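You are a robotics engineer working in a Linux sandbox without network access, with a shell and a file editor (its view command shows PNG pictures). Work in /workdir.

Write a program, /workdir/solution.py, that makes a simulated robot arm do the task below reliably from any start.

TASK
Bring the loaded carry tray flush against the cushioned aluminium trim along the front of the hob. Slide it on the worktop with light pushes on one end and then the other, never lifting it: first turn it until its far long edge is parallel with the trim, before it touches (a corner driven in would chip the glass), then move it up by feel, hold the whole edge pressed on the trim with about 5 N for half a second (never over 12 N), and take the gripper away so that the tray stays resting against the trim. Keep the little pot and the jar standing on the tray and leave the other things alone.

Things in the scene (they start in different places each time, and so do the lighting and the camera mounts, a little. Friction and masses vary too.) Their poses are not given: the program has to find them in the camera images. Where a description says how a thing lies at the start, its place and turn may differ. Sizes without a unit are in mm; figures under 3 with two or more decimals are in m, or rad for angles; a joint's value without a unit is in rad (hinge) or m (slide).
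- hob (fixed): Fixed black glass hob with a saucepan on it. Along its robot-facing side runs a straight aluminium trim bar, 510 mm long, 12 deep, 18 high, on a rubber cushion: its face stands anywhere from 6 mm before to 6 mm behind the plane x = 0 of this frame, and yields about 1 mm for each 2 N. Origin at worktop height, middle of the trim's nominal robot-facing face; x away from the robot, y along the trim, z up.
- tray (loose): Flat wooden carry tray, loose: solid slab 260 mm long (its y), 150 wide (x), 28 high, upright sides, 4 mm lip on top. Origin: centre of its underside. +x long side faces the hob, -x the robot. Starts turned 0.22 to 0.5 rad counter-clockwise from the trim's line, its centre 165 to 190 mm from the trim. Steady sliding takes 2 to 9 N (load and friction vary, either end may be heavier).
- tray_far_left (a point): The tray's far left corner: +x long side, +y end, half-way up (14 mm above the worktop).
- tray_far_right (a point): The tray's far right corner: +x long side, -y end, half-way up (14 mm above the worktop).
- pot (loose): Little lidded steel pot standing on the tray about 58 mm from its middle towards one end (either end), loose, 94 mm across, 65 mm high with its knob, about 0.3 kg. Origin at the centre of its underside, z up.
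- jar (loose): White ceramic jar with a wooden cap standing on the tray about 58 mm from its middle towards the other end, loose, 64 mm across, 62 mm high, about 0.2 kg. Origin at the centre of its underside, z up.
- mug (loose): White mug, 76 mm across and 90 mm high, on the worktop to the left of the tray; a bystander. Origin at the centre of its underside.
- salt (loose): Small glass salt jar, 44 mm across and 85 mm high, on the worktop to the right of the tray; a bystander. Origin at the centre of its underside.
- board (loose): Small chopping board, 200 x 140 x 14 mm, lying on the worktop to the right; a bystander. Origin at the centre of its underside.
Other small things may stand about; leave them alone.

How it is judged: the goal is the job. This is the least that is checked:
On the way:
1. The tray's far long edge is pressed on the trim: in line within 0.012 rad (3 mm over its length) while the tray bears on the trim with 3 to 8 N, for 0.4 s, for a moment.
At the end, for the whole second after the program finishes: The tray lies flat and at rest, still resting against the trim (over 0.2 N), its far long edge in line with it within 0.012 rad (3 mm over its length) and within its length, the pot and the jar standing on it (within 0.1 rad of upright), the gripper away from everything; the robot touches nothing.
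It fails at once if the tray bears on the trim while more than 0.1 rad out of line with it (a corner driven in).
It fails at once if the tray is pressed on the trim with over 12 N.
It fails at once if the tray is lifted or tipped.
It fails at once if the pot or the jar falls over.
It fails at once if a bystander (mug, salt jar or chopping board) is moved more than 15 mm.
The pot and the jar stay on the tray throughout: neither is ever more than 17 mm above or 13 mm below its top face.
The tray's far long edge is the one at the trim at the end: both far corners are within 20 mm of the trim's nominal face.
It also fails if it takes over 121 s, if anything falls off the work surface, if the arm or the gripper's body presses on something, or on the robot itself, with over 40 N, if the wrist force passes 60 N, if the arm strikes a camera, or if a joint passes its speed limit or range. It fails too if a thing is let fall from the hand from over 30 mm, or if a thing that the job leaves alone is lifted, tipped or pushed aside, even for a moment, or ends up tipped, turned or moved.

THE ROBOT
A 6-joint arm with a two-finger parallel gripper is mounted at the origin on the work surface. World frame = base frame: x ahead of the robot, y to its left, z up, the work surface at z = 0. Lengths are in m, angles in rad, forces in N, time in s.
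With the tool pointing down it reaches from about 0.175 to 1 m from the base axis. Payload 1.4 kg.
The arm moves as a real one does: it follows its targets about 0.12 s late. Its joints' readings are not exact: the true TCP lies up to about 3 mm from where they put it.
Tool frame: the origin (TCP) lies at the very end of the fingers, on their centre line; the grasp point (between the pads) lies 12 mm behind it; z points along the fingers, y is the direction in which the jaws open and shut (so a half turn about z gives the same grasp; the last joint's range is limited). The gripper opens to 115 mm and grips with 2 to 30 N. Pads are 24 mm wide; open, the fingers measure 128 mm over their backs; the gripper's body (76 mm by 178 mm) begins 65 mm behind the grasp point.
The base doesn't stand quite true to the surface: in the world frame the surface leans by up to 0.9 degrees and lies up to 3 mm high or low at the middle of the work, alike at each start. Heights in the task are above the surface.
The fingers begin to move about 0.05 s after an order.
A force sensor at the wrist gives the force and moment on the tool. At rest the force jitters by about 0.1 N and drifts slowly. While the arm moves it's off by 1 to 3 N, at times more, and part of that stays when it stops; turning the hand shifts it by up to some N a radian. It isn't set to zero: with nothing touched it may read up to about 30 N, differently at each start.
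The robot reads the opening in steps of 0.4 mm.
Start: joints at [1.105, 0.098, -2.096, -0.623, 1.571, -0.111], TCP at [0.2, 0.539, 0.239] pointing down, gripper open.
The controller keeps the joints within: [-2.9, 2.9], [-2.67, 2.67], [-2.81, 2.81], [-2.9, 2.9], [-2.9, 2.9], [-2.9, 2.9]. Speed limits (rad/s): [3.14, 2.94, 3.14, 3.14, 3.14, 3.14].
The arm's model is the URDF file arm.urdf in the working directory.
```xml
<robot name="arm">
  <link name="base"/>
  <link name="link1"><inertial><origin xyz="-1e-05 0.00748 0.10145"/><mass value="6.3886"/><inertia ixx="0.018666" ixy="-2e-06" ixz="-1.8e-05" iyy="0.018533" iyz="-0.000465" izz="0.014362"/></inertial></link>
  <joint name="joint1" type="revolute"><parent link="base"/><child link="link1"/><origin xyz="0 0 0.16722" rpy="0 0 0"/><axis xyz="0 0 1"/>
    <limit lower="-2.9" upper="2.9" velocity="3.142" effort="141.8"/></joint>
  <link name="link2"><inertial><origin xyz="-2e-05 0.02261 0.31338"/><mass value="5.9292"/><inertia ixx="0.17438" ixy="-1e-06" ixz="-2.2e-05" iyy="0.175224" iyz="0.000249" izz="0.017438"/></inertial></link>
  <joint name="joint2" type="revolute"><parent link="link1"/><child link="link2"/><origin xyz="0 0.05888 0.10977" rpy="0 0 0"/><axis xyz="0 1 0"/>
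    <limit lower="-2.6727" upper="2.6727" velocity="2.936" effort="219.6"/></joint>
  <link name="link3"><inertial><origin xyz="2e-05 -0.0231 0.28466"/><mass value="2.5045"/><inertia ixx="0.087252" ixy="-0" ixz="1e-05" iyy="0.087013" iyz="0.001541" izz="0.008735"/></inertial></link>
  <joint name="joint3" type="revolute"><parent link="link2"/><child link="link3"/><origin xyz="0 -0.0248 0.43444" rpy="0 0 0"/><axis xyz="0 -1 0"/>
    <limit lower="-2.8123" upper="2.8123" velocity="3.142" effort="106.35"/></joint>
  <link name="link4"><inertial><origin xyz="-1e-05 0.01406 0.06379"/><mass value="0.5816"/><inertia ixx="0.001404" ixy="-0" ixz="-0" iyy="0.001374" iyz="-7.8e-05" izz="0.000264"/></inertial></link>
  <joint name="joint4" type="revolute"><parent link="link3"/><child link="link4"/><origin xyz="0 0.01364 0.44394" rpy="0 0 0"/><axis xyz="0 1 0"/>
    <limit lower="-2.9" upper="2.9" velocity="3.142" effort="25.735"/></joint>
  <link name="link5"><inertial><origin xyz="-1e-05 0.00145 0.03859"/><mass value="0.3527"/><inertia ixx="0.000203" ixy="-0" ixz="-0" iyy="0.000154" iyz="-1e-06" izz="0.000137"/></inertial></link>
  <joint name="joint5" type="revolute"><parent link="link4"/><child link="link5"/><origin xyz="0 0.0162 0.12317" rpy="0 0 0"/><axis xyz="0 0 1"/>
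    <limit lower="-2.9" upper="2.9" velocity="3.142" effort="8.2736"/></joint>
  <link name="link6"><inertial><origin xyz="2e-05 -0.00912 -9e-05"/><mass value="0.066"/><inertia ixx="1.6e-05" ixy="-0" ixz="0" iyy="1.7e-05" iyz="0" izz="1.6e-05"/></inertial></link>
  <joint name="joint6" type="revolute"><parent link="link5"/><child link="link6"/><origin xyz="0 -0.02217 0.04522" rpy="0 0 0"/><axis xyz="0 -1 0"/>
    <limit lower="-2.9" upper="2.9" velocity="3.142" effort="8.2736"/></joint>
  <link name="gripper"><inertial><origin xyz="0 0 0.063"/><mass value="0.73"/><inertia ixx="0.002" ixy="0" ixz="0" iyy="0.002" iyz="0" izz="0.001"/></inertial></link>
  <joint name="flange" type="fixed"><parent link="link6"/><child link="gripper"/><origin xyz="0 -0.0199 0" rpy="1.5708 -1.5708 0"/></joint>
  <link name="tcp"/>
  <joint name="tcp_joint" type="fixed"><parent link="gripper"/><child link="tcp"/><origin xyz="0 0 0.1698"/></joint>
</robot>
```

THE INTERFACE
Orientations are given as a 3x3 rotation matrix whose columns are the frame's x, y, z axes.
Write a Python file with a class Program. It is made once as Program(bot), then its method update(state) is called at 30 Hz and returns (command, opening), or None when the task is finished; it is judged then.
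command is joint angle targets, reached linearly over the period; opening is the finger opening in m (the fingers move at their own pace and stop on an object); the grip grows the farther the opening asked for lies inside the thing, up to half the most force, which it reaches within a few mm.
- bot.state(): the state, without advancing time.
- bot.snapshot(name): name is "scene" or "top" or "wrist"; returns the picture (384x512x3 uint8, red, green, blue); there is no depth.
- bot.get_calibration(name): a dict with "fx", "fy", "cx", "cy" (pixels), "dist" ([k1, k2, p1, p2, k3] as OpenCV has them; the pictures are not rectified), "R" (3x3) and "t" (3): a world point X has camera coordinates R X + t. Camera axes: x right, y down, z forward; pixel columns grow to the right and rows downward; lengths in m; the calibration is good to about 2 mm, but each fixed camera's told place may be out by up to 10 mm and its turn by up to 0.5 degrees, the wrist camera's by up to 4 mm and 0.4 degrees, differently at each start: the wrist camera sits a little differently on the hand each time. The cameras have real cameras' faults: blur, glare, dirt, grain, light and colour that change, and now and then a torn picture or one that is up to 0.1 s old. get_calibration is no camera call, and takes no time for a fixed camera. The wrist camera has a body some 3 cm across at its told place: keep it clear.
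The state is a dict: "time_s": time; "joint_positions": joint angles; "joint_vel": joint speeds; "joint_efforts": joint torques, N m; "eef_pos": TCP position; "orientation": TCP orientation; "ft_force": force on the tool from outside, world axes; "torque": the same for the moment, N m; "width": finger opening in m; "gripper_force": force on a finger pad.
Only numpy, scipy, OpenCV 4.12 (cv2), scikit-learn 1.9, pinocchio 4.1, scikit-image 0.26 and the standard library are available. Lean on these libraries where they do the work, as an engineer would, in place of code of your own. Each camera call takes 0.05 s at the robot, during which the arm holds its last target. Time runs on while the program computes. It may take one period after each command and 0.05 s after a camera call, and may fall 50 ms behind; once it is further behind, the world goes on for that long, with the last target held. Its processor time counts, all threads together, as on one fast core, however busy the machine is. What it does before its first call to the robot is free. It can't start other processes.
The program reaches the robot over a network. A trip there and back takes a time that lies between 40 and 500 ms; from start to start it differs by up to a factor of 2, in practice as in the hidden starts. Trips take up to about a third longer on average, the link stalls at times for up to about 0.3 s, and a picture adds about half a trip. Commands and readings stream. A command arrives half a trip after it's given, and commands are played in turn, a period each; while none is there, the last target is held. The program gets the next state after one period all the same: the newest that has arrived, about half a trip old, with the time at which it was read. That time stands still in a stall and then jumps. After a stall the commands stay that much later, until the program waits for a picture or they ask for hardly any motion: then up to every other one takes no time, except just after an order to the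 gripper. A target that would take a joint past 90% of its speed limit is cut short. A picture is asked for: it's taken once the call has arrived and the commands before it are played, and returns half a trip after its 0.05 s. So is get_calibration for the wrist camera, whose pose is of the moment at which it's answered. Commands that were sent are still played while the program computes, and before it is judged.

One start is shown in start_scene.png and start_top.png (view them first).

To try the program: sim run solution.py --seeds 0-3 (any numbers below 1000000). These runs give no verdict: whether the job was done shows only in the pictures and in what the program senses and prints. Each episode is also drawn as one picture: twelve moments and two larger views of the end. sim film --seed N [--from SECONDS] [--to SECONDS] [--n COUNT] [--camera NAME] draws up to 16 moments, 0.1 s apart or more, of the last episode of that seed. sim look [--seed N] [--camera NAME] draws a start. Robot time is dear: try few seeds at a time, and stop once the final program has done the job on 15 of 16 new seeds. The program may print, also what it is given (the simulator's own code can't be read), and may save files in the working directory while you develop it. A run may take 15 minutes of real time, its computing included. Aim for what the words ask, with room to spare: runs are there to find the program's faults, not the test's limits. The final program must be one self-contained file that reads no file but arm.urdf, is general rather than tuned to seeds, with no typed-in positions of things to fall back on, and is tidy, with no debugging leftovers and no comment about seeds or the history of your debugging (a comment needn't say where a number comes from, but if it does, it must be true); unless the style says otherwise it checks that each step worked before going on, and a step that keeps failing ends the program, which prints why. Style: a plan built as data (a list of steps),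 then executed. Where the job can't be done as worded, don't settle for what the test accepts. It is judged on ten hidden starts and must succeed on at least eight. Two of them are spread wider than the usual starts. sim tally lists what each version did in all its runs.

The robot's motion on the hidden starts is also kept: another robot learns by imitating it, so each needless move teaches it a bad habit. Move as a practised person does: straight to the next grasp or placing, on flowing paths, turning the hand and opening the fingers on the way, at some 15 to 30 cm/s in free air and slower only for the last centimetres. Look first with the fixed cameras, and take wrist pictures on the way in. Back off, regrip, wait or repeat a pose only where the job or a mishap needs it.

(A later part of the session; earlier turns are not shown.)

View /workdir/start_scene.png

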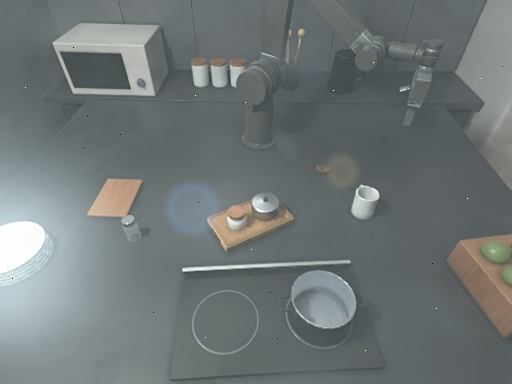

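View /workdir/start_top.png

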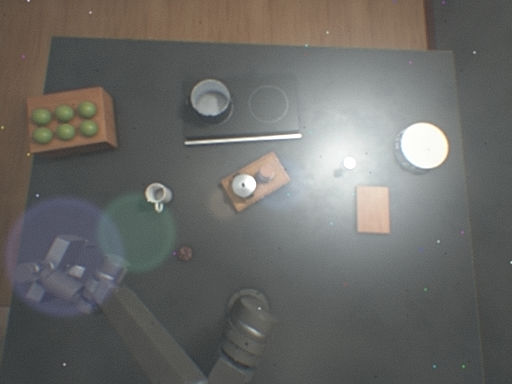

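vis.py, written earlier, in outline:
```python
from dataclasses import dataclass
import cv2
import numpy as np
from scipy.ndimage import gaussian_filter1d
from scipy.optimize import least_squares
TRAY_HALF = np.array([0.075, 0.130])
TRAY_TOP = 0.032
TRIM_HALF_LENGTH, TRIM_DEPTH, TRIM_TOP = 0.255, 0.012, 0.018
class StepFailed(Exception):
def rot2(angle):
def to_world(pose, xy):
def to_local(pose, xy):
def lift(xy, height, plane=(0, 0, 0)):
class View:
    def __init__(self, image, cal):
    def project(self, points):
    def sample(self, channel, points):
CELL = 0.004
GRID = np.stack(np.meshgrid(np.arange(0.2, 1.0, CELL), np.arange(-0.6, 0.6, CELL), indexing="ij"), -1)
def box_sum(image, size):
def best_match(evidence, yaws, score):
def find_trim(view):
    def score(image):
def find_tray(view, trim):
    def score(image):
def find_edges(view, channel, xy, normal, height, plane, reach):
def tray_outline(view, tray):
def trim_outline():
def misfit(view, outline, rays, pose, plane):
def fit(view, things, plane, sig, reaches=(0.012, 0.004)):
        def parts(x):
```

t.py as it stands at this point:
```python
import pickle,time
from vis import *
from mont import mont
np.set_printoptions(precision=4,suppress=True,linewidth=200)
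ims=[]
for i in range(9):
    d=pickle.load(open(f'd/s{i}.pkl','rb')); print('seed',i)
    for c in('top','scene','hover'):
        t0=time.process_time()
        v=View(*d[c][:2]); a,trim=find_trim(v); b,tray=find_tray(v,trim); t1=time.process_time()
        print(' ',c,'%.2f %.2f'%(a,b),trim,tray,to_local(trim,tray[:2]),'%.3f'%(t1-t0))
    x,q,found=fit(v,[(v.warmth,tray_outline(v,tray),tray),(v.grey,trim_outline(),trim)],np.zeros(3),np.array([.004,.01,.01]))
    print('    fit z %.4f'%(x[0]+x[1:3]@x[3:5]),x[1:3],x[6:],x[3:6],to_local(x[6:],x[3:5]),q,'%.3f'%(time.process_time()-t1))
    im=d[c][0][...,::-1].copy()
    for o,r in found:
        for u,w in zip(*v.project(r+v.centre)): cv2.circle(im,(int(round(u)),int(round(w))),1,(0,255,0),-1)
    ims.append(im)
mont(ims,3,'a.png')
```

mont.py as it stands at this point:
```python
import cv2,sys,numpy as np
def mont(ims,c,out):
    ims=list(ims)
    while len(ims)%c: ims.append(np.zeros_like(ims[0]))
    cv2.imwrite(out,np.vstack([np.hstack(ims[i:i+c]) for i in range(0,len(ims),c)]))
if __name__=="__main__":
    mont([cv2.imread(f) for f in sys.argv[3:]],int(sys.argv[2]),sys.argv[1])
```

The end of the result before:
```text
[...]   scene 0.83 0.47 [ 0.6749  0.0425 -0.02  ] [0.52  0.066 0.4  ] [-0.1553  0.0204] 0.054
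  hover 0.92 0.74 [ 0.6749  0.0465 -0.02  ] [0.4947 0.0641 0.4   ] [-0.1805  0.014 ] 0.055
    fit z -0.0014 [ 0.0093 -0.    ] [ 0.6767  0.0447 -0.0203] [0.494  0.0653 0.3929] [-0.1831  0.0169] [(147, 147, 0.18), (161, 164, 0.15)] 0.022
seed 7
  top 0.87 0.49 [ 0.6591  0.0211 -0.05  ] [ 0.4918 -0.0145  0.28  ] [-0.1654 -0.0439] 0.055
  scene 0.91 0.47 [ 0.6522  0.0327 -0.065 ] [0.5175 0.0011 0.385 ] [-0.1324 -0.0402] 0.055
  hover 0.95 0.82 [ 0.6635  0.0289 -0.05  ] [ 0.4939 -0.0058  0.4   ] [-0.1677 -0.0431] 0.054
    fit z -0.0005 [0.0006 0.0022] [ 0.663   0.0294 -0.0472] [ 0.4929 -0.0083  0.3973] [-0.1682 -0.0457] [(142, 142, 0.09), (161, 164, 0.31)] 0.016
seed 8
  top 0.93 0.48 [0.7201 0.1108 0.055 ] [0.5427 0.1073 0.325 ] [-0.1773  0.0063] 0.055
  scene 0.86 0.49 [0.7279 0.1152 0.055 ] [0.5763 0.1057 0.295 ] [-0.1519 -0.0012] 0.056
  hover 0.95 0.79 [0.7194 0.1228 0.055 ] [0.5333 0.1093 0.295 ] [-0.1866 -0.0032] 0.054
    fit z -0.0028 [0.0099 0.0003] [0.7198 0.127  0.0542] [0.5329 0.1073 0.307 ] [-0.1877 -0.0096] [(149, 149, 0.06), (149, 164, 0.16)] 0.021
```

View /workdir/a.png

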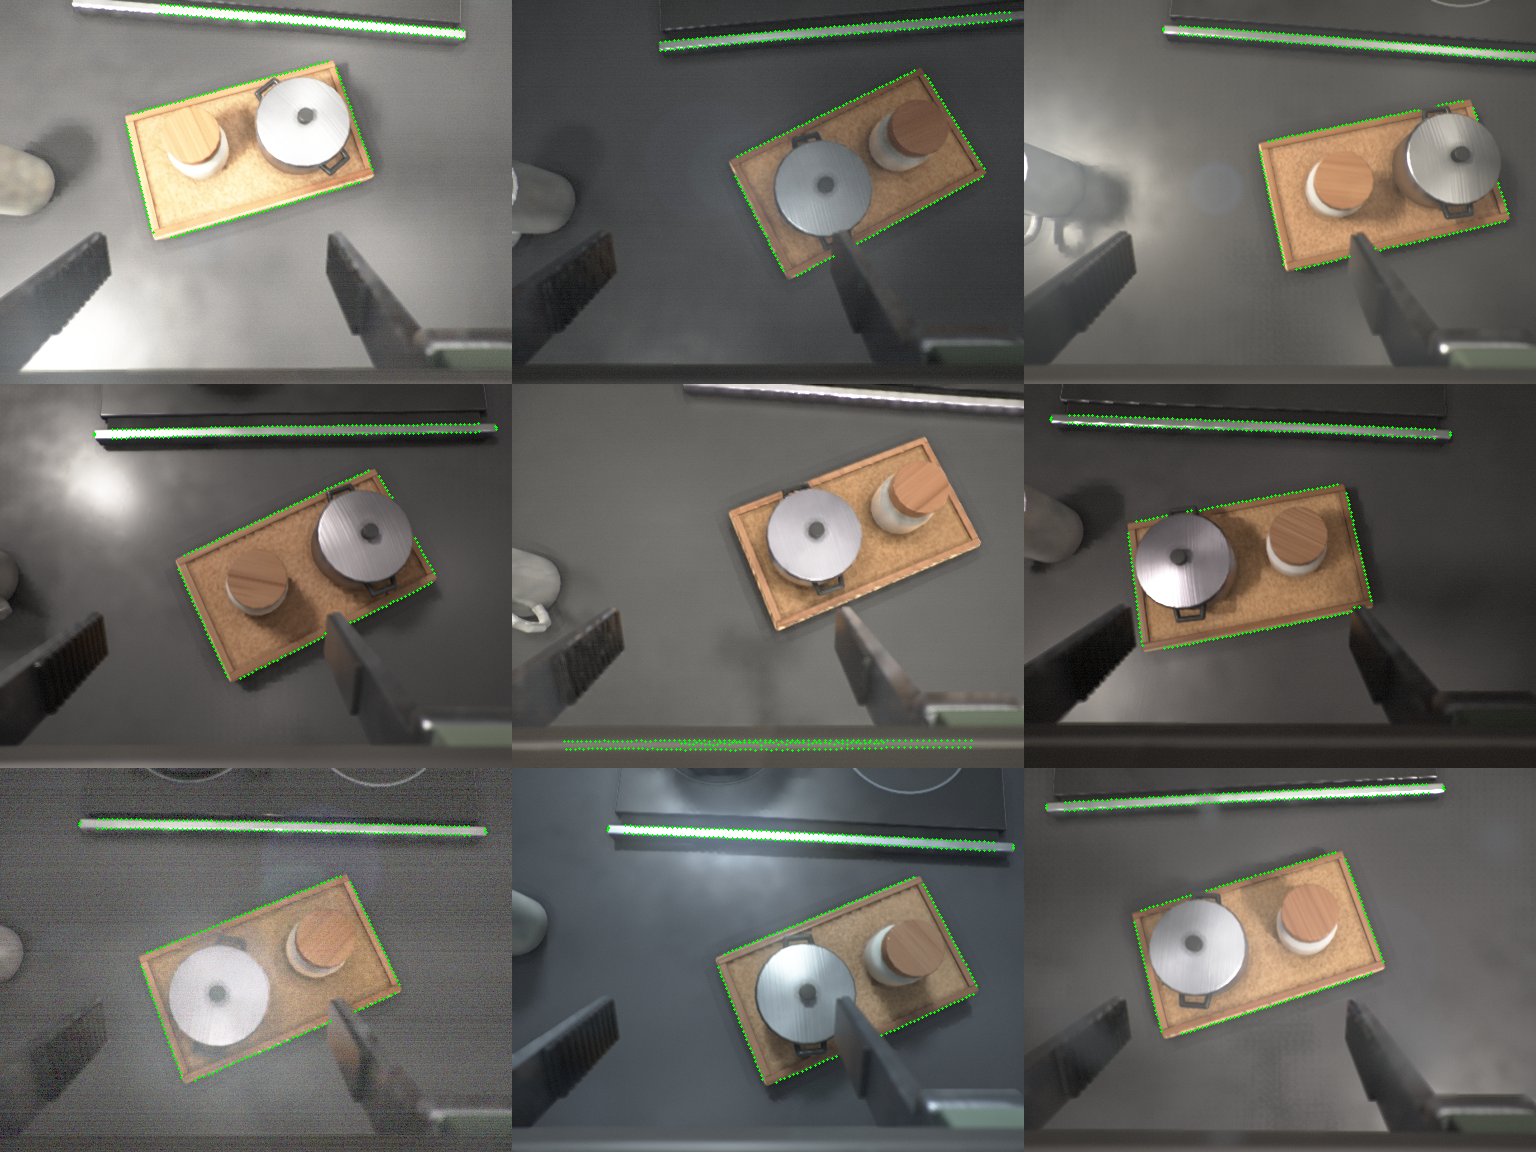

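```bash
cd /workdir; cat > t.py <<'E'
import pickle,time
from vis import *
np.set_printoptions(precision=4,suppress=True,linewidth=200)
for i in range(9):
    d=pickle.load(open(f'd/s{i}.pkl','rb')); T=[]
    for c in('top','scene'):
        v=View(*d[c][:2]); a,trim=find_trim(v)
        x,q,found=fit(v,[(v.grey,trim_outline(),trim)],np.zeros(3),np.array([1e-6,1e-6,1e-6]),(0.012,0.006)); T.append(x[3:])
    v=View(*d['hover'][:2]); trim=np.mean(T,0); b,tray=find_tray(v,trim)
    x,q,found=fit(v,[(v.warmth,tray_outline(v,tray),tray),(v.grey,trim_outline(),trim)],np.zeros(3),np.array([.004,1e-6,1e-6]),(.016,.008,.004))
    print(i,T[0]-x[6:],T[1]-x[6:],'z %.4f'%x[0],x[6:],to_local(x[6:],x[3:5]),'%.3f'%(x[5]-x[8]),q)
E
python3 t.py
```

```text
0 [ 0.0082 -0.0034 -0.0098] [-0.0129 -0.0004 -0.0037] z -0.0009 [ 0.736   0.0646 -0.0899] [-0.1732  0.0104] 0.373 [(151, 152, 0.32), (114, 149, 0.32)]
1 [-0.0107  0.0065 -0.0066] [ 0.0035 -0.0057  0.0022] z -0.0029 [ 0.7212 -0.0334  0.0959] [-0.1809  0.0273] 0.376 [(140, 146, 0.39), (154, 154, 0.2)]
2 [ 0.0099 -0.0028 -0.0005] [-0.0035  0.0045  0.0072] z -0.0057 [ 0.7026 -0.0202 -0.0816] [-0.1776 -0.0311] 0.298 [(112, 128, 0.08), (157, 157, 0.22)]
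3 [-0.0004 -0.0146 -0.0018] [ 0.0003 -0.007  -0.0016] z -0.0008 [0.6945 0.0328 0.0185] [-0.1776 -0.0061] 0.430 [(136, 137, 0.12), (161, 164, 0.2)]
4 [-0.0148  0.0011 -0.0178] [-0.0164  0.0012 -0.0016] z -0.0039 [ 0.7491 -0.0683 -0.0765] [-0.1853  0.0329] 0.465 [(146, 148, 0.08), (97, 101, 0.28)]
5 [-0.008  -0.0026 -0.0024] [-0.009  -0.0034  0.0063] z -0.0023 [ 0.7018  0.1168 -0.0434] [-0.1787 -0.007 ] 0.236 [(140, 147, 0.23), (161, 164, 0.22)]
6 [-0.0051 -0.0083 -0.0031] [-0.0005 -0.0066  0.0033] z -0.0013 [ 0.6779  0.0513 -0.0203] [-0.184   0.0102] 0.413 [(146, 146, 0.18), (160, 164, 0.17)]
7 [-0.002  -0.0041 -0.0038] [-0.0096 -0.0002 -0.01  ] z -0.0007 [ 0.6632  0.03   -0.0486] [-0.1683 -0.0464] 0.446 [(142, 142, 0.09), (161, 164, 0.29)]
8 [ 0.0005 -0.0046 -0.0008] [ 0.0094 -0.0043 -0.0007] z -0.0025 [0.7214 0.1207 0.0546] [-0.1889 -0.0032] 0.253 [(149, 149, 0.09), (143, 164, 0.14)]
```

```bash
cd /workdir; cat > solution.py <<'E'
"""Slide the loaded tray flush against the hob's trim."""
from collections import deque
from dataclasses import dataclass

import cv2
import numpy as np
import pinocchio as pin
from scipy.interpolate import BPoly
from scipy.ndimage import gaussian_filter1d
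from scipy.optimize import least_squares
from scipy.spatial.transform import Rotation

cv2.setNumThreads(1)

DT = 1 / 30

# Things. A planar pose is (x, y, yaw).
TRAY_HALF = np.array([0.075, 0.130])
TRAY_TOP = 0.032
TRIM_HALF_LENGTH, TRIM_DEPTH, TRIM_TOP = 0.255, 0.012, 0.018
TRIM_STIFFNESS = 2000.0

# Hand. A hand pose is (x, y, z, yaw, tilt); with a positive tilt the fingers point ahead.
OPENING = 0.115
LEFT_TIP = np.array([0.012, 0.062])
RIGHT_TIP = np.array([0.012, -0.062])
PUSH_HEIGHT = 0.012
FREE_SPEED = 0.28


class StepFailed(Exception):
    """A step did not do what it should; it may be tried again."""


# ---------------------------------------------------------------- geometry

def rot2(angle):
    c, s = np.cos(angle), np.sin(angle)
    return np.array([[c, -s], [s, c]])


def to_world(pose, xy):
    return np.asarray(xy) @ rot2(pose[2]).T + pose[:2]


def to_local(pose, xy):
    return (np.asarray(xy) - pose[:2]) @ rot2(pose[2])


def at_height(xy, z):
    return np.concatenate([xy, np.broadcast_to(z, xy.shape[:-1])[..., None]], axis=-1)


# ---------------------------------------------------------------- vision

class View:
    """A calibrated picture, as brightness and as warmth (red minus blue, zero on the worktop)."""

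    def __init__(self, image, calibration):
        self.calibration = calibration
        self.R, self.t = np.asarray(calibration["R"]), np.asarray(calibration["t"])
        self.eye = -self.R.T @ self.t
        rgb = cv2.GaussianBlur(image.astype(np.float32), (0, 0), 0.6)
        self.grey = rgb.mean(axis=2)
        self.warmth = rgb[..., 0] - rgb[..., 2]
        self.warmth -= np.percentile((self.warmth / (self.grey + 5))[::4, ::4], 35) * self.grey

    def project(self, points):
        cam = points @ self.R.T + self.t
        depth = np.maximum(cam[..., 2], 1e-3)
        x, y = np.clip(cam[..., 0] / depth, -1.2, 1.2), np.clip(cam[..., 1] / depth, -0.9, 0.9)
        c = self.calibration
        k1, k2, p1, p2, k3 = c["dist"]
        r2 = x * x + y * y
        gain = 1 + r2 * (k1 + r2 * (k2 + r2 * k3))
        u = (x * gain + 2 * p1 * x * y + p2 * (r2 + 2 * x * x)) * c["fx"] + c["cx"]
        v = (y * gain + 2 * p2 * x * y + p1 * (r2 + 2 * y * y)) * c["fy"] + c["cy"]
        return u.astype(np.float32), v.astype(np.float32)

    def sample(self, channel, points):
        """The channel's values at a 2-D array of world points; NaN outside the picture."""
        return cv2.remap(channel, *self.project(points), cv2.INTER_LINEAR, borderValue=float("nan"))


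CELL = 0.004
GRID = np.stack(np.meshgrid(np.arange(0.2, 1.0, CELL), np.arange(-0.6, 0.6, CELL), indexing="ij"), -1)


def box_sum(image, size):
    """Sum of a map over a sliding box of the given size in m, and the box's number of cells."""
    rows, cols = (2 * round(s / CELL / 2 - 0.5) + 1 for s in size)
    return cv2.boxFilter(image, -1, (cols, rows), normalize=False, borderType=cv2.BORDER_CONSTANT), rows * cols


def best_match(evidence, yaws, score):
    """Highest score of an axis-aligned pattern over all turns of a map on GRID, and its pose."""
    rows, cols = evidence.shape
    matches = []
    for yaw in yaws:
        turn = cv2.getRotationMatrix2D((cols / 2, rows / 2), -np.degrees(yaw), 1)
        _, value, _, place = cv2.minMaxLoc(score(cv2.warpAffine(evidence, turn, (cols, rows))))
        col, row = cv2.invertAffineTransform(turn) @ [*place, 1]
        matches.append((value, np.array([*(GRID[0, 0] + CELL * np.array([row, col])), yaw])))
    return max(matches, key=lambda match: match[0])


def search_trim(view, near=None):
    """Score and rough pose of the trim: a long bright stripe, darker on both sides."""
    level = np.log(view.sample(view.grey, at_height(GRID, TRIM_TOP)) + 10)
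    ridge = level - np.maximum(np.roll(level, 4, 0), np.roll(level, -4, 0))
    evidence = np.tanh(np.clip(np.nan_to_num(ridge) / 0.3, 0, None))
    yaws = np.arange(-0.5, 0.5, 0.015)
    if near is not None:
        evidence *= np.abs(to_local(near, GRID)[..., 0]) < 0.05
        yaws = near[2] + np.arange(-0.05, 0.05, 0.01)

    def score(image):
        total, cells = box_sum(image, (TRIM_DEPTH, 2 * TRIM_HALF_LENGTH))
        return total / cells

    value, pose = best_match(evidence, yaws, score)
    along = 0 if near is None else to_local(pose, near[:2])[1]
    pose[:2] = to_world(pose, [-TRIM_DEPTH / 2, along])
    return value, pose


def search_tray(view, trim):
    """Score and rough pose of the tray: a wooden frame of its size, before the trim."""
    points = at_height(GRID, TRAY_TOP)
    wood = view.sample(view.warmth, points) / (view.sample(view.grey, points) + 10)
    evidence = np.clip(np.nan_to_num(wood) / 0.25, 0, 1)
    local = to_local(trim, GRID)
    evidence *= (local[..., 0] < 0.01) & (local[..., 0] > -0.42) & (np.abs(local[..., 1]) < 0.33)

    def score(image):
        (inner, a), (whole, b), (outer, c) = (box_sum(image, 2 * TRAY_HALF + m) for m in (-0.04, 0, 0.04))
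        return (whole - inner) / (b - a) - (outer - whole) / (c - b)

    return best_match(evidence, trim[2] + np.arange(-0.3, 0.9, 0.03), score)


def tray_outline(view, tray):
    """The tray's silhouette in its own frame: rows of (x, y, outward x, outward y, height)."""
    eye = to_local(tray, view.eye[:2])
    rows = []
    for normal in np.array([[1, 0], [-1, 0], [0, 1], [0, -1]]):
        along = np.abs(normal[::-1])
        height = 0.001 if normal @ eye > np.abs(normal) @ TRAY_HALF else TRAY_TOP
        half = along @ TRAY_HALF - 0.005
        rows += [[*(normal * TRAY_HALF + s * along), *normal, height] for s in np.arange(-half, half, 0.004)]
    return np.array(rows)


def trim_outline():
    """The two long edges of the trim's top face, in the same form."""
    along = np.arange(0.02 - TRIM_HALF_LENGTH, TRIM_HALF_LENGTH - 0.02, 0.006)
    return np.array([[x, y, out, 0, TRIM_TOP] for x, out in ((0, -1), (TRIM_DEPTH, 1)) for y in along])


def find_edges(view, channel, outline, pose, ground, reach):
    """World points near an outline where the channel falls most steeply outward, and which are usable."""
    step, margin = 0.0005, 5
    xy, normal = to_world(pose, outline[:, :2]), outline[:, 2:4] @ rot2(pose[2]).T
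    z = ground + outline[:, 4]
    offsets = np.arange(-reach - margin * step, reach + (margin + 1) * step, step)
    across = xy[:, None] + offsets[:, None] * normal[:, None]
    along = (normal @ rot2(np.pi / 2))[:, None]
    profile = np.mean([view.sample(channel, at_height(across + s * along, z[:, None]))
                       for s in (-0.0015, 0, 0.0015)], axis=0)
    fall = -gaussian_filter1d(profile, 1.5, axis=1, order=1)[:, margin:-margin]
    usable = np.isfinite(fall).all(axis=1)
    fall = np.nan_to_num(fall)
    peak = fall[:, 1:-1].argmax(axis=1) + 1
    a, b, c = (fall[np.arange(len(fall)), peak + k] for k in (-1, 0, 1))
    shift = offsets[peak + margin] + step * np.clip((c - a) / (2 * (2 * b - a - c) + 1e-9), -1, 1)
    if usable.any():
        usable &= b > 0.25 * np.median(b[usable])
    return at_height(xy + shift[:, None] * normal, z), usable


def fit_outline(view, channel, outline, pose, ground=0.0, ground_doubt=1e-5, tolerance=0.0015):
    """Refine a pose and the worktop's height on the picture's edges; also gives the rows that agree."""
    def misfit(x, rows, rays):
        hits = view.eye + rays * ((rows[:, 4] + x[3] - view.eye[2]) / rays[:, 2])[:, None]
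        return np.sum((to_local(x, hits[:, :2]) - rows[:, :2]) * rows[:, 2:4], axis=1)

    def residuals(x, rows, rays):
        return np.append(misfit(x, rows, rays) / (tolerance / 2), (x - prior) / [0.03, 0.03, 0.2, ground_doubt])

    x = prior = np.append(pose, ground)
    for reach, loss in ((0.014, "soft_l1"), (0.008, "soft_l1"), (0.005, "cauchy")):
        points, usable = find_edges(view, channel, outline, x, x[3], reach)
        found = outline[usable], points[usable] - view.eye
        x = least_squares(residuals, x, args=found, loss=loss, x_scale=0.01, ftol=1e-5, max_nfev=30).x
    return x[:3], x[3], found[0][np.abs(misfit(x, *found)) < tolerance]


# ---------------------------------------------------------------- arm

class Arm:
    """Turns hand poses into joint commands and keeps the recent readings."""

    def __init__(self):
        self.model = pin.buildModelFromUrdf("arm.urdf")
        self.data = self.model.createData()
        self.tcp = self.model.getFrameId("tcp")
        self.q = self.pose = None
        self.readings = deque(maxlen=30)
        self.zero = np.zeros(4)

    def sense(self, state):
        if self.q is None:
            self.q = np.array(state["joint_positions"])
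            ahead = np.asarray(state["orientation"])[:, 0]
            self.pose = np.array([*state["eef_pos"], np.arctan2(ahead[1], ahead[0]), np.arcsin(ahead[2])])
        if not self.readings or state["time_s"] > self.readings[-1][0]:
            self.readings.append([state["time_s"], *state["eef_pos"], *state["ft_force"], state["torque"][2]])

    def recent(self, count):
        return np.array(self.readings)[-count:].mean(axis=0)

    def position(self, count=1):
        return self.recent(count)[1:4]

    def tare(self, count=6):
        self.zero = self.recent(count)[4:]

    def load(self, count=3):
        """What the fingertips exert: force ahead, force down, and how far left of the middle it acts."""
        wrench = self.zero - self.recent(count)[4:]
        ahead, left = wrench[:2] @ rot2(self.pose[3])
        return ahead, -wrench[2], (LEFT_TIP[0] * left - wrench[3]) / max(ahead, 0.5)

    def command(self, pose):
        turn = Rotation.from_euler("ZYX", [pose[3], -pose[4], np.pi]).as_matrix()
        target, q = pin.SE3(turn, np.array(pose[:3])), self.q.copy()
        for _ in range(3):
            pin.framesForwardKinematics(self.model, self.data, q)
            error = pin.log(self.data.oMf[self.tcp].actInv(target)).vector
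            q += np.linalg.solve(pin.computeFrameJacobian(self.model, self.data, q, self.tcp), error)
        if np.any(np.abs(q) > self.model.upperPositionLimit - 0.01):
            raise StepFailed("the pose is out of the arm's reach")
        self.q, self.pose = q, np.array(pose, float)
        return q, OPENING

    def nudge(self, ahead=0.0, left=0.0, up=0.0):
        return self.command(self.pose + [*(rot2(self.pose[3]) @ [ahead, left]), up, 0, 0])

    def hold(self, seconds):
        for _ in range(round(seconds / DT)):
            yield self.q, OPENING

    def glide(self, *poses, speed=FREE_SPEED, end_speed=0.0, acceleration=0.6):
        """Follow the Bezier curve with these control poses, easing in and out."""
        curve = BPoly(np.array([self.pose, *poses])[:, None], [0, 1])
        u = np.linspace(0, 1, 200)
        steps = np.linalg.norm(np.diff(curve(u), axis=0) * [1, 1, 1, 0.15, 0.15], axis=1)
        length = np.append(0, np.cumsum(steps))
        done = rate = 0.0
        while done < length[-1]:
            left = length[-1] - done
            rate = min(speed, rate + acceleration * DT, max(end_speed, 0.004, min(np.sqrt(acceleration * left), 8 * left)))
            done += rate * DT
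            yield self.command(curve(np.interp(done, length, u)))


# ---------------------------------------------------------------- the job

@dataclass(frozen=True)
class Step:
    purpose: str
    action: str
    tries: int
    settings: dict


PLAN = [
    Step("find the trim and the tray", "survey", 4, {}),
    Step("measure both on the way in", "measure", 3, dict(standoff=0.265, height=0.21, tilt=0.43)),
    Step("turn the tray by its left end", "push_left_end", 3, dict(contact=0.108, past=0.03)),
    Step("square it by its right end and bring it near", "push_right_end", 2, dict(contact=-0.090, gap=0.012)),
    Step("feel for the trim", "feel_for_trim", 1, dict(speed=0.004)),
    Step("press the edge on the trim", "press", 1, dict(force=5.0)),
    Step("take the gripper away", "withdraw", 1, {}),
]


class Program:
    def __init__(self, bot):
        self.bot = bot
        self.arm = Arm()
        self.trim = self.tray = None
        self.ground = 0.0
        self.commands = self.execute(PLAN)

    def update(self, state):
        self.arm.sense(state)
        return next(self.commands, None)

    def execute(self, plan):
        for step in plan:
            for attempt in range(1, step.tries + 1):
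                try:
                    yield from getattr(self, step.action)(**step.settings) or ()
                    break
                except StepFailed as reason:
                    print(f"{step.purpose}, try {attempt} of {step.tries}: {reason}")
            else:
                print(f"stopped: could not {step.purpose}")
                return

    def hand_frame(self):
        state = self.bot.state()
        return pin.SE3(np.asarray(state["orientation"]), np.asarray(state["eef_pos"]))

    def wrist_view(self):
        image = self.bot.snapshot("wrist")
        camera = self.hand_to_camera * self.hand_frame().inverse()
        return View(image, {**self.wrist, "R": camera.rotation.copy(), "t": camera.translation.copy()})

    def pushing_pose(self, tip, place, yaw):
        return np.array([*(place - rot2(yaw) @ tip), self.ground + PUSH_HEIGHT, yaw, 0])

    def gap(self, xy):
        return -to_local(self.trim, xy[:2])[0] - LEFT_TIP[0] - 2 * TRAY_HALF[0]

    def survey(self):
        trims, trays = [], []
        for name in ("top", "scene"):
            view = View(self.bot.snapshot(name), self.bot.get_calibration(name))
            score, trim = search_trim(view)
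            if score > 0.5:
                trims.append(fit_outline(view, view.grey, trim_outline(), trim, tolerance=0.004)[0])
                trays.append(search_tray(view, trim))
        self.fixed_trims = trims
        self.trim = np.mean(trims, axis=0)
        self.tray = max(trays, key=lambda t: t[0])[1]
        self.wrist = self.bot.get_calibration("wrist")
        self.hand_to_camera = pin.SE3(np.asarray(self.wrist["R"]), np.asarray(self.wrist["t"])) * self.hand_frame()

    def measure(self, standoff, height, tilt):
        place = to_world(self.trim, [-standoff, to_local(self.trim, self.tray[:2])[1] + 0.04])
        yield from self.arm.glide([*place, height, self.trim[2], tilt])
        yield from self.arm.hold(0.1)
        view = self.wrist_view()
        trim = search_trim(view, self.trim)[1]
        tray = search_tray(view, trim)[1]
        self.tray, ground, edges = fit_outline(view, view.warmth, tray_outline(view, tray), tray, ground_doubt=0.004)
        self.trim, _, trim_edges = fit_outline(view, view.grey, trim_outline(), trim, ground)
        print("measure", self.fixed_trims, self.trim, to_local(self.trim, self.tray[:2]), self.tray[2] - self.trim[2], ground, len(edges), len(trim_edges))
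        self.seen_ground = ground
        self.ground = ground / 2
        self.trim[2] = (self.trim[2] + np.mean(self.fixed_trims, axis=0)[2]) / 2

    def push_left_end(self, contact, past):
        arm = self.arm
        yaw = self.trim[2] - past
        touch = to_world(self.tray, [-TRAY_HALF[0], contact])
        pivot = to_world(self.tray, [0.03, -0.11])
        radius = np.linalg.norm(touch - pivot)
        heading = rot2(-np.pi / 2) @ (touch - pivot) / radius
        start = self.pushing_pose(LEFT_TIP, touch - 0.010 * heading, yaw)
        behind = self.pushing_pose(LEFT_TIP, touch - 0.035 * heading, yaw)
        yield from arm.glide(behind + [0, 0, 0.08, 0, 0], behind, behind, start, end_speed=0.03)
        arm.tare()
        arc = radius * (self.tray[2] - yaw)
        print("arc", arc)
        done = -0.010
        while self.gap(arm.pose) > 0.015:
            speed = np.clip(1.5 * (arc - done), 0.015, 0.04)
            direction = rot2(-np.clip(done, 0, arc) / radius - yaw) @ heading
            done += speed * DT
            yield arm.nudge(*(speed * DT * direction))
            push, down, where = arm.load(4)
            if done > 0.03 and push > 1 and where < 0:
                break
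        print("done", done, self.gap(arm.pose))
        self.tray = np.array([*to_world(arm.pose[[0, 1, 3]], LEFT_TIP + [TRAY_HALF[0], -contact]), yaw])

    def push_right_end(self, contact, gap):
        arm = self.arm
        start = self.pushing_pose(RIGHT_TIP, to_world(self.tray, [-TRAY_HALF[0] - 0.006, contact]), self.trim[2])
        back = [*(rot2(self.trim[2]) @ [-0.012, 0]), 0, 0, 0]
        yield from arm.glide(arm.pose + back, start)
        yield from arm.hold(0.1)
        view = self.wrist_view()
        tray, _, edges = fit_outline(view, view.warmth, tray_outline(view, self.tray), self.tray, self.seen_ground)
        print("close", to_local(self.tray, tray[:2]), tray[2] - self.trim[2], len(edges), (edges[:, 3] != 0).sum())
        yield from arm.hold(0.2)
        arm.tare()
        speed = 0
        while self.gap(arm.pose) > gap:
            speed = min(speed + 0.1 * DT, 0.03, 0.004 + 2 * (self.gap(arm.pose) - gap))
            yield arm.nudge(speed * DT)

    def feel_for_trim(self, speed):
        arm = self.arm
        for _ in range(15):
            yield arm.nudge(speed * DT)
        self.sliding = arm.load(15)[0]
        while arm.load()[0] < self.sliding + 1.5 and self.gap(arm.pose) > -0.012:
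            yield arm.nudge(speed * DT)
        print("touch", self.sliding, self.gap(arm.position()))

    def press(self, force):
        arm = self.arm
        yield from arm.hold(0.5)
        for _ in range(60):
            yield arm.nudge((self.sliding + force - arm.load()[0]) / TRIM_STIFFNESS * DT)
        yield from arm.hold(1)

    def withdraw(self):
        arm = self.arm
        for _ in range(40):
            yield arm.nudge(-0.005 * DT)
        back = np.array([*(rot2(self.trim[2]) @ [-0.03, 0]), 0, 0, 0])
        yield from arm.glide(arm.pose + back, arm.pose + back + [0, 0, 0.1, 0, 0])
E
cat > hook.py <<'E'

import pickle
np.set_printoptions(precision=4, suppress=True, linewidth=200)
_V=View; _views=[]
class View(_V):
    def __init__(s,im,cal):
        _views.append((im,cal)); super().__init__(im,cal)
_P=Program
class Program(_P):
    def __init__(s,bot):
        s.log=[]; s.stage=''; super().__init__(bot)
    def execute(s,plan):
        def tagged():
            for st in plan:
                s.stage=st.action; yield st
        yield from super().execute(tagged())
        print('finished at',s.arm.readings[-1][0])
        s.stage='inspect'
        if INSPECT:
            y=to_local(s.trim,s.arm.pose[:2])[1]+.05
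            yield from s.arm.glide(s.arm.pose+[0,0,.08,0,0],[*to_world(s.trim,[-0.06,y]),.15,s.trim[2],0.05])
            yield from s.arm.hold(.3)
            v=s.wrist_view(); trim=search_trim(v,s.trim)[1]; tray=np.array([*to_world(trim,[-.075,y-.02]),trim[2]])
            o=tray_outline(v,tray); o[:,4]=TRAY_TOP
            tray,g,e=fit_outline(v,v.warmth,o,tray,0,.004)
            o=trim_outline(); o=o[o[:,2]>0]
            trim,_,e2=fit_outline(v,v.grey,o,trim,g)
            print('INSPECT angle %.4f gap %.1f mm; trim yaw-used %.4f'%(tray[2]-trim[2],-1000*(to_local(trim,tray[:2])[0]+.075),trim[2]-s.trim[2]),len(e),len(e2))
        n='d/r_%d.pkl'%int(_views[0][0].sum()); print(n)
        pickle.dump(dict(log=s.log,views=_views,trim=s.trim),open(n,'wb'))
    def update(s,st):
        r=super().update(st); s.log.append((s.stage,st,s.arm.pose.copy(),s.arm.zero.copy())); return r
E
cat > go.sh <<'E'
#!/bin/bash
# usage: go.sh seeds [inspect]
(cat solution.py; echo "INSPECT=${2:-1}"; cat hook.py; echo "$3") > dev.py
sim run dev.py --seeds $1 > out.txt; grep -v "drawn\|pkl\|printed:" out.txt | sed 's/(forces smoothed.*limit)//'
awk '/^seed [0-9]+:/{s=$2; sub(":","",s)} /d\/r_.*pkl/{system("mv "$1" d/run"s".pkl")}' out.txt
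E
chmod +x go.sh
cat > plot.py <<'E'
import pickle,sys,numpy as np,cv2
from solution import *
def load(s):
    D=pickle.load(open(f'd/run{s}.pkl','rb')); T=D['trim']; rows=[];tags=[]
    for tag,st,p,z in D['log']:
        w=z-np.append(st['ft_force'],st['torque'][2]); a,l=w[:2]@rot2(p[3])
        g=lambda q:(-to_local(T,q[:2])[0]-.162)*1000
        rows.append([st['time_s'],a,l,-w[2],1000*(0.012*l-w[3])/max(a,.5),g(st['eef_pos']),g(p),st['eef_pos'][2]*1000,p[2]*1000,(p[3]-T[2])*1000,(np.arctan2(st['orientation'][1,0],st['orientation'][0,0])-T[2])*1000]);tags.append(tag)
    return np.array(rows),np.array(tags),D
def panel(t,ys,lo,hi,step,tags,W=760,H=170,title=''):
    im=np.full((H,W,3),255,np.uint8); X=lambda t:(30+(t-t0)/(t1-t0)*(W-35)); Y=lambda y:H-5-(np.clip(y,lo,hi)-lo)/(hi-lo)*(H-10); t0,t1=t[0],t[-1]
    for y in np.arange(lo,hi+1e-9,step): cv2.line(im,(30,int(Y(y))),(W,int(Y(y))),(220,)*3); cv2.putText(im,'%g'%y,(0,int(Y(y))+4),0,.35,(0,0,0))
    for x in range(int(t0)+1,int(t1)+1): cv2.line(im,(int(X(x)),0),(int(X(x)),H),(235,)*3); cv2.putText(im,str(x),(int(X(x)),H-7),0,.35,(0,0,0))
    for i in np.nonzero(tags[1:]!=tags[:-1])[0]: cv2.line(im,(int(X(t[i])),0),(int(X(t[i])),H),(0,0,0))
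    for y,c in zip(ys,[(0,0,220),(0,160,0),(220,0,0),(200,0,200)]): cv2.polylines(im,[np.c_[X(t),Y(y)].astype(np.int32)],False,c,1,cv2.LINE_AA)
    cv2.putText(im,title,(35,14),0,.42,(0,0,0)); return im
if __name__=='__main__':
    from mont import mont
    out=[]
    for s in sys.argv[1:]:
        r,tags,_=load(s); k=~np.isin(tags,['survey','measure','inspect']); r=r[k];tags=tags[k];t=r[:,0]
        out.append(np.vstack([panel(t,r[:,1:4].T,-4,16,2,tags,H=230,title=f'{s}: push(r) left(g) down(b)'),panel(t,[r[:,4],r[:,5]],-80,80,20,tags,H=130,title='cop(r) gap(g)'),panel(t,[r[:,5],r[:,7],r[:,10]],-15,15,5,tags,H=130,title='gap(r) z(g) yaw mrad(b)')]))
    mont(out,2,'a.png')
E
./go.sh 0-1 && python3 plot.py 0 1
```

View /workdir/a.png

```text
seed 0: ran (26.71 s, 0.29 s of it while the program computed)
  peaks : {'wrist_N': 18.58, 'joint_speed': 0.21}
    measure [array([ 0.7444,  0.0626, -0.1057]), array([ 0.7224,  0.0566, -0.0933])] [ 0.7359  0.0594 -0.0928] [-0.1736  0.0151] 0.3717918115577174 -0.0010465796716253796 140 158
    arc 0.09802462344519967
    done 0.08945570710188562 0.06364545472133964
    close [-0.0042 -0.0071] -0.034683706987409274 43 7
    touch 9.16367428956614 -0.0008193416791353325
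    finished at 23.0417
    INSPECT angle 0.0031 gap 0.0 mm; trim yaw-used 0.0063 172 71
seed 1: ran (26.42 s, 0.26 s of it while the program computed)
  peaks : {'wrist_N': 19.42, 'joint_speed': 0.24}
    measure [array([ 0.7107, -0.0267,  0.0882]), array([ 0.7247, -0.0398,  0.0994])] [ 0.7204 -0.033   0.0961] [-0.1809  0.0263] 0.3752750898183832 -0.0026468269786765093 196 158
    arc 0.09834109824353252
    done 0.08760609630605154 0.07267137184205202
    close [-0.004  -0.0044] -0.03878650113894963 72 23
    touch 10.03281615151296 0.0009010576025396955
    finished at 22.875
    INSPECT angle 0.0031 gap -0.4 mm; trim yaw-used 0.0014 166 70
2 run
```

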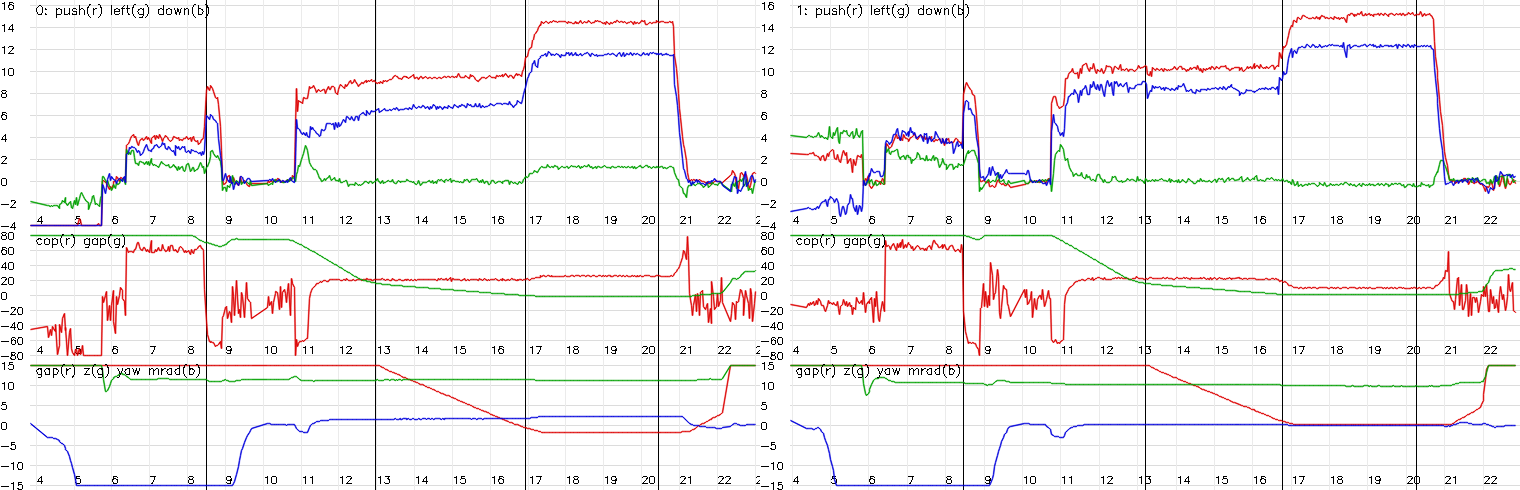

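```bash
cd /workdir; cat > tab.py <<'E'
import sys,numpy as np
from plot import load
np.set_printoptions(precision=2,suppress=True,linewidth=200,threshold=99999)
r,tags,_=load(sys.argv[1]); print('t push left down cop gap gapcmd z zcmd yawcmd yaw')
print(r[(r[:,0]>float(sys.argv[2]))&(r[:,0]<float(sys.argv[3]))][::int(sys.argv[4])])
E
python3 tab.py 0 16.4 18 2; python3 tab.py 0 20.5 21.5 2; python3 tab.py 0 10.4 12 2
```

```bash
cd /workdir; grep drawn out.txt; cp $(grep "seed 1 drawn" out.txt | awk '{print $NF}') b.png
```

View /workdir/b.png

```text
t push left down cop gap gapcmd z zcmd yawcmd yaw
[[16.48  9.41  0.    6.94 20.08  0.83 -2.01 11.34 11.48  0.    1.51]
 [16.54  9.6  -0.04  6.97 20.68  0.6  -2.28 11.34 11.48  0.    1.51]
 [16.61  9.27 -0.19  6.67 20.98  0.35 -2.54 11.34 11.48  0.    1.54]
 [16.68  9.75 -0.23  6.95 19.11  0.14 -2.81 11.34 11.48  0.    1.55]
 [16.73  9.7  -0.32  7.33 19.26  0.01 -3.08 11.34 11.48  0.    1.55]
 [16.82  9.46 -0.22  7.   21.28 -0.28 -3.34 11.36 11.48  0.    1.55]
 [16.88 10.09  0.09  7.85 20.22 -0.51 -3.61 11.33 11.48  0.    1.56]
 [16.94 11.2   0.43  8.48 20.39 -0.69 -3.88 11.31 11.48  0.    1.63]
 [17.02 11.81  0.45  9.47 20.56 -0.9  -3.88 11.32 11.48  0.    1.7 ]
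 [17.08 12.16  0.67  9.92 22.42 -1.07 -3.88 11.28 11.48  0.    1.78]
 [17.13 12.89  0.78 10.65 22.27 -1.22 -3.88 11.29 11.48  0.    1.84]
 [17.21 13.37  0.86 10.52 23.66 -1.38 -3.88 11.22 11.48  0.    1.89]
 [17.27 13.91  0.97 11.01 22.94 -1.57 -3.88 11.18 11.48  0.    2.01]
 [17.34 14.1   1.24 11.35 25.65 -1.74 -3.88 11.15 11.48  0.    2.09]
 [17.41 14.3   1.22 11.45 25.72 -1.81 -3.88 11.14 11.48  0.    2.13]
 [17.48 14.46  1.26 11.33 24.39 -1.81 -3.87 11.15 11.48  0.    2.13]
 [17.54 14.35  1.33 11.78 26.23 -1.8  -3.86 11.14 11.48  0.    2.11]
 [17.62 14.4   1.33 11.43 26.16 -1.8  -3.85 11.14 11.48  0.    2.12]
 [17.68 14.59  1.22 11.5  24.4  -1.81 -3.84 11.14 11.48  0.    2.11]
 [17.74 14.54  1.33 11.57 24.73 -1.82 -3.83 11.15 11.48  0.    2.1 ]
 [17.8  14.46  1.05 11.48 24.42 -1.81 -3.82 11.14 11.48  0.    2.14]
 [17.88 14.53  1.3  11.49 24.8  -1.82 -3.81 11.15 11.48  0.    2.12]
 [17.95 14.48  1.23 11.44 25.21 -1.81 -3.8  11.13 11.48  0.    2.14]]
t push left down cop gap gapcmd z zcmd yawcmd yaw
[[ 20.52  14.47   1.29  11.56  24.65  -1.81  -3.27  11.14  11.48   0.     2.11]
 [ 20.58  14.47   1.13  11.54  25.29  -1.82  -2.94  11.14  11.48   0.     2.11]
 [ 20.65  14.41   1.16  11.59  24.86  -1.8   -2.6   11.13  11.48   0.     2.12]
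 [ 20.7   14.41   1.18  11.48  25.23  -1.82  -2.27  11.14  11.48   0.     2.1 ]
 [ 20.78  14.43   1.3   11.43  25.73  -1.8   -1.94  11.13  11.48   0.     2.13]
 [ 20.85  14.06   1.26  11.51  25.84  -1.81  -1.6   11.15  11.48   0.     2.12]
 [ 20.92  10.21   0.28   7.71  31.42  -1.78  -1.27  11.11  11.48   0.     2.06]
 [ 20.98   7.93   0.11   5.75  35.89  -1.75  -0.94  11.12  11.48   0.     2.07]
 [ 21.03   5.79  -0.51   3.67  42.07  -1.76  -0.6   11.14  11.48   0.     2.06]
 [ 21.12   3.28  -1.09   1.15  59.86  -1.72  -0.27  11.16  11.48   0.     1.86]
 [ 21.18   1.87  -1.52   0.21  46.92  -1.66   0.06  11.17  11.48   0.     1.17]
 [ 21.25   0.31  -0.41  -0.14  53.03  -1.59   0.4   11.2   11.48   0.     0.55]
 [ 21.32   0.11  -0.4   -0.45 -13.65  -1.43   0.73  11.19  11.48   0.     0.14]
 [ 21.38   0.15  -0.29  -0.2  -14.32  -1.04   1.06  11.16  11.48   0.    -0.01]
 [ 21.44   0.11  -0.31   0.09 -21.68  -0.64   1.4   11.2   11.48   0.    -0.12]]
t push left down cop gap gapcmd z zcmd yawcmd yaw
[[ 10.42   0.11   0.02   0.11 -19.38  73.73  72.06  11.47  11.48   0.     0.08]
 [ 10.48  -0.11  -0.04  -0.03 -16.54  73.72  70.62  11.48  11.48   0.     0.06]
 [ 10.55  -0.07  -0.15  -0.05   7.17  73.72  68.73  11.48  11.48   0.     0.01]
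 [ 10.62   0.02  -0.05   0.04  -9.35  73.72  66.73  11.48  11.48   0.    -0.01]
 [ 10.67  -0.02  -0.04   0.03  15.17  73.68  64.73  11.49  11.48   0.     0.03]
 [ 10.74   0.06   0.17   0.03  22.43  72.89  62.73  11.76  11.48   0.     0.03]
 [ 10.82   0.28   0.23  -0.11  10.    71.11  60.73  12.16  11.48   0.     0.08]
 [ 10.88   8.41   0.58   5.56 -59.08  69.8   58.73  12.04  11.48   0.    -0.91]
 [ 10.94   7.28   1.42   4.73 -64.66  68.55  56.73  11.55  11.48   0.    -1.44]
 [ 11.01   7.14   1.94   4.33 -62.51  66.91  54.73  11.24  11.48   0.    -1.64]
 [ 11.07   7.58   2.48   4.45 -61.37  64.99  52.73  11.1   11.48   0.    -1.89]
 [ 11.14   7.54   3.08   4.38 -57.6   62.93  50.73  11.1   11.48   0.    -1.97]
 [ 11.22   8.57   1.68   3.95  -5.29  60.75  48.73  11.04  11.48   0.    -0.57]
 [ 11.28   8.49   1.31   4.7    6.28  58.9   46.73  11.01  11.48   0.     0.12]
 [ 11.33   8.71   1.01   4.67   9.9   57.48  44.73  11.    11.48   0.     0.39]
 [ 11.41   8.04   0.92   4.31  14.83  55.25  42.73  11.01  11.48   0.     0.76]
 [ 11.48   8.21   0.24   4.03  17.12  53.    40.73  11.01  11.48   0.     0.94]
 [ 11.55   8.19  -0.     4.71  16.86  50.99  38.73  11.03  11.48   0.     1.08]
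 [ 11.62   8.34   0.21   4.58  18.77  48.99  36.73  11.04  11.48   0.     1.19]
 [ 11.68   8.24   0.27   5.21  17.68  47.11  34.73  11.03  11.48   0.     1.23]
 [ 11.75   8.31   0.51   5.21  20.62  45.22  32.73  11.04  11.48   0.     1.29]
 [ 11.81   8.58   0.07   5.16  20.95  43.5   30.73  11.06  11.48   0.     1.33]
 [ 11.88   8.51   0.28   4.7   20.32  41.24  28.73  11.07  11.48   0.     1.35]
 [ 11.95   7.91   0.08   4.87  21.13  39.21  26.73  11.07  11.48   0.     1.36]]
```

```text
seed 0 drawn, picture: /workdir/pics/film_13_0.png
seed 1 drawn, picture: /workdir/pics/film_13_1.png
```

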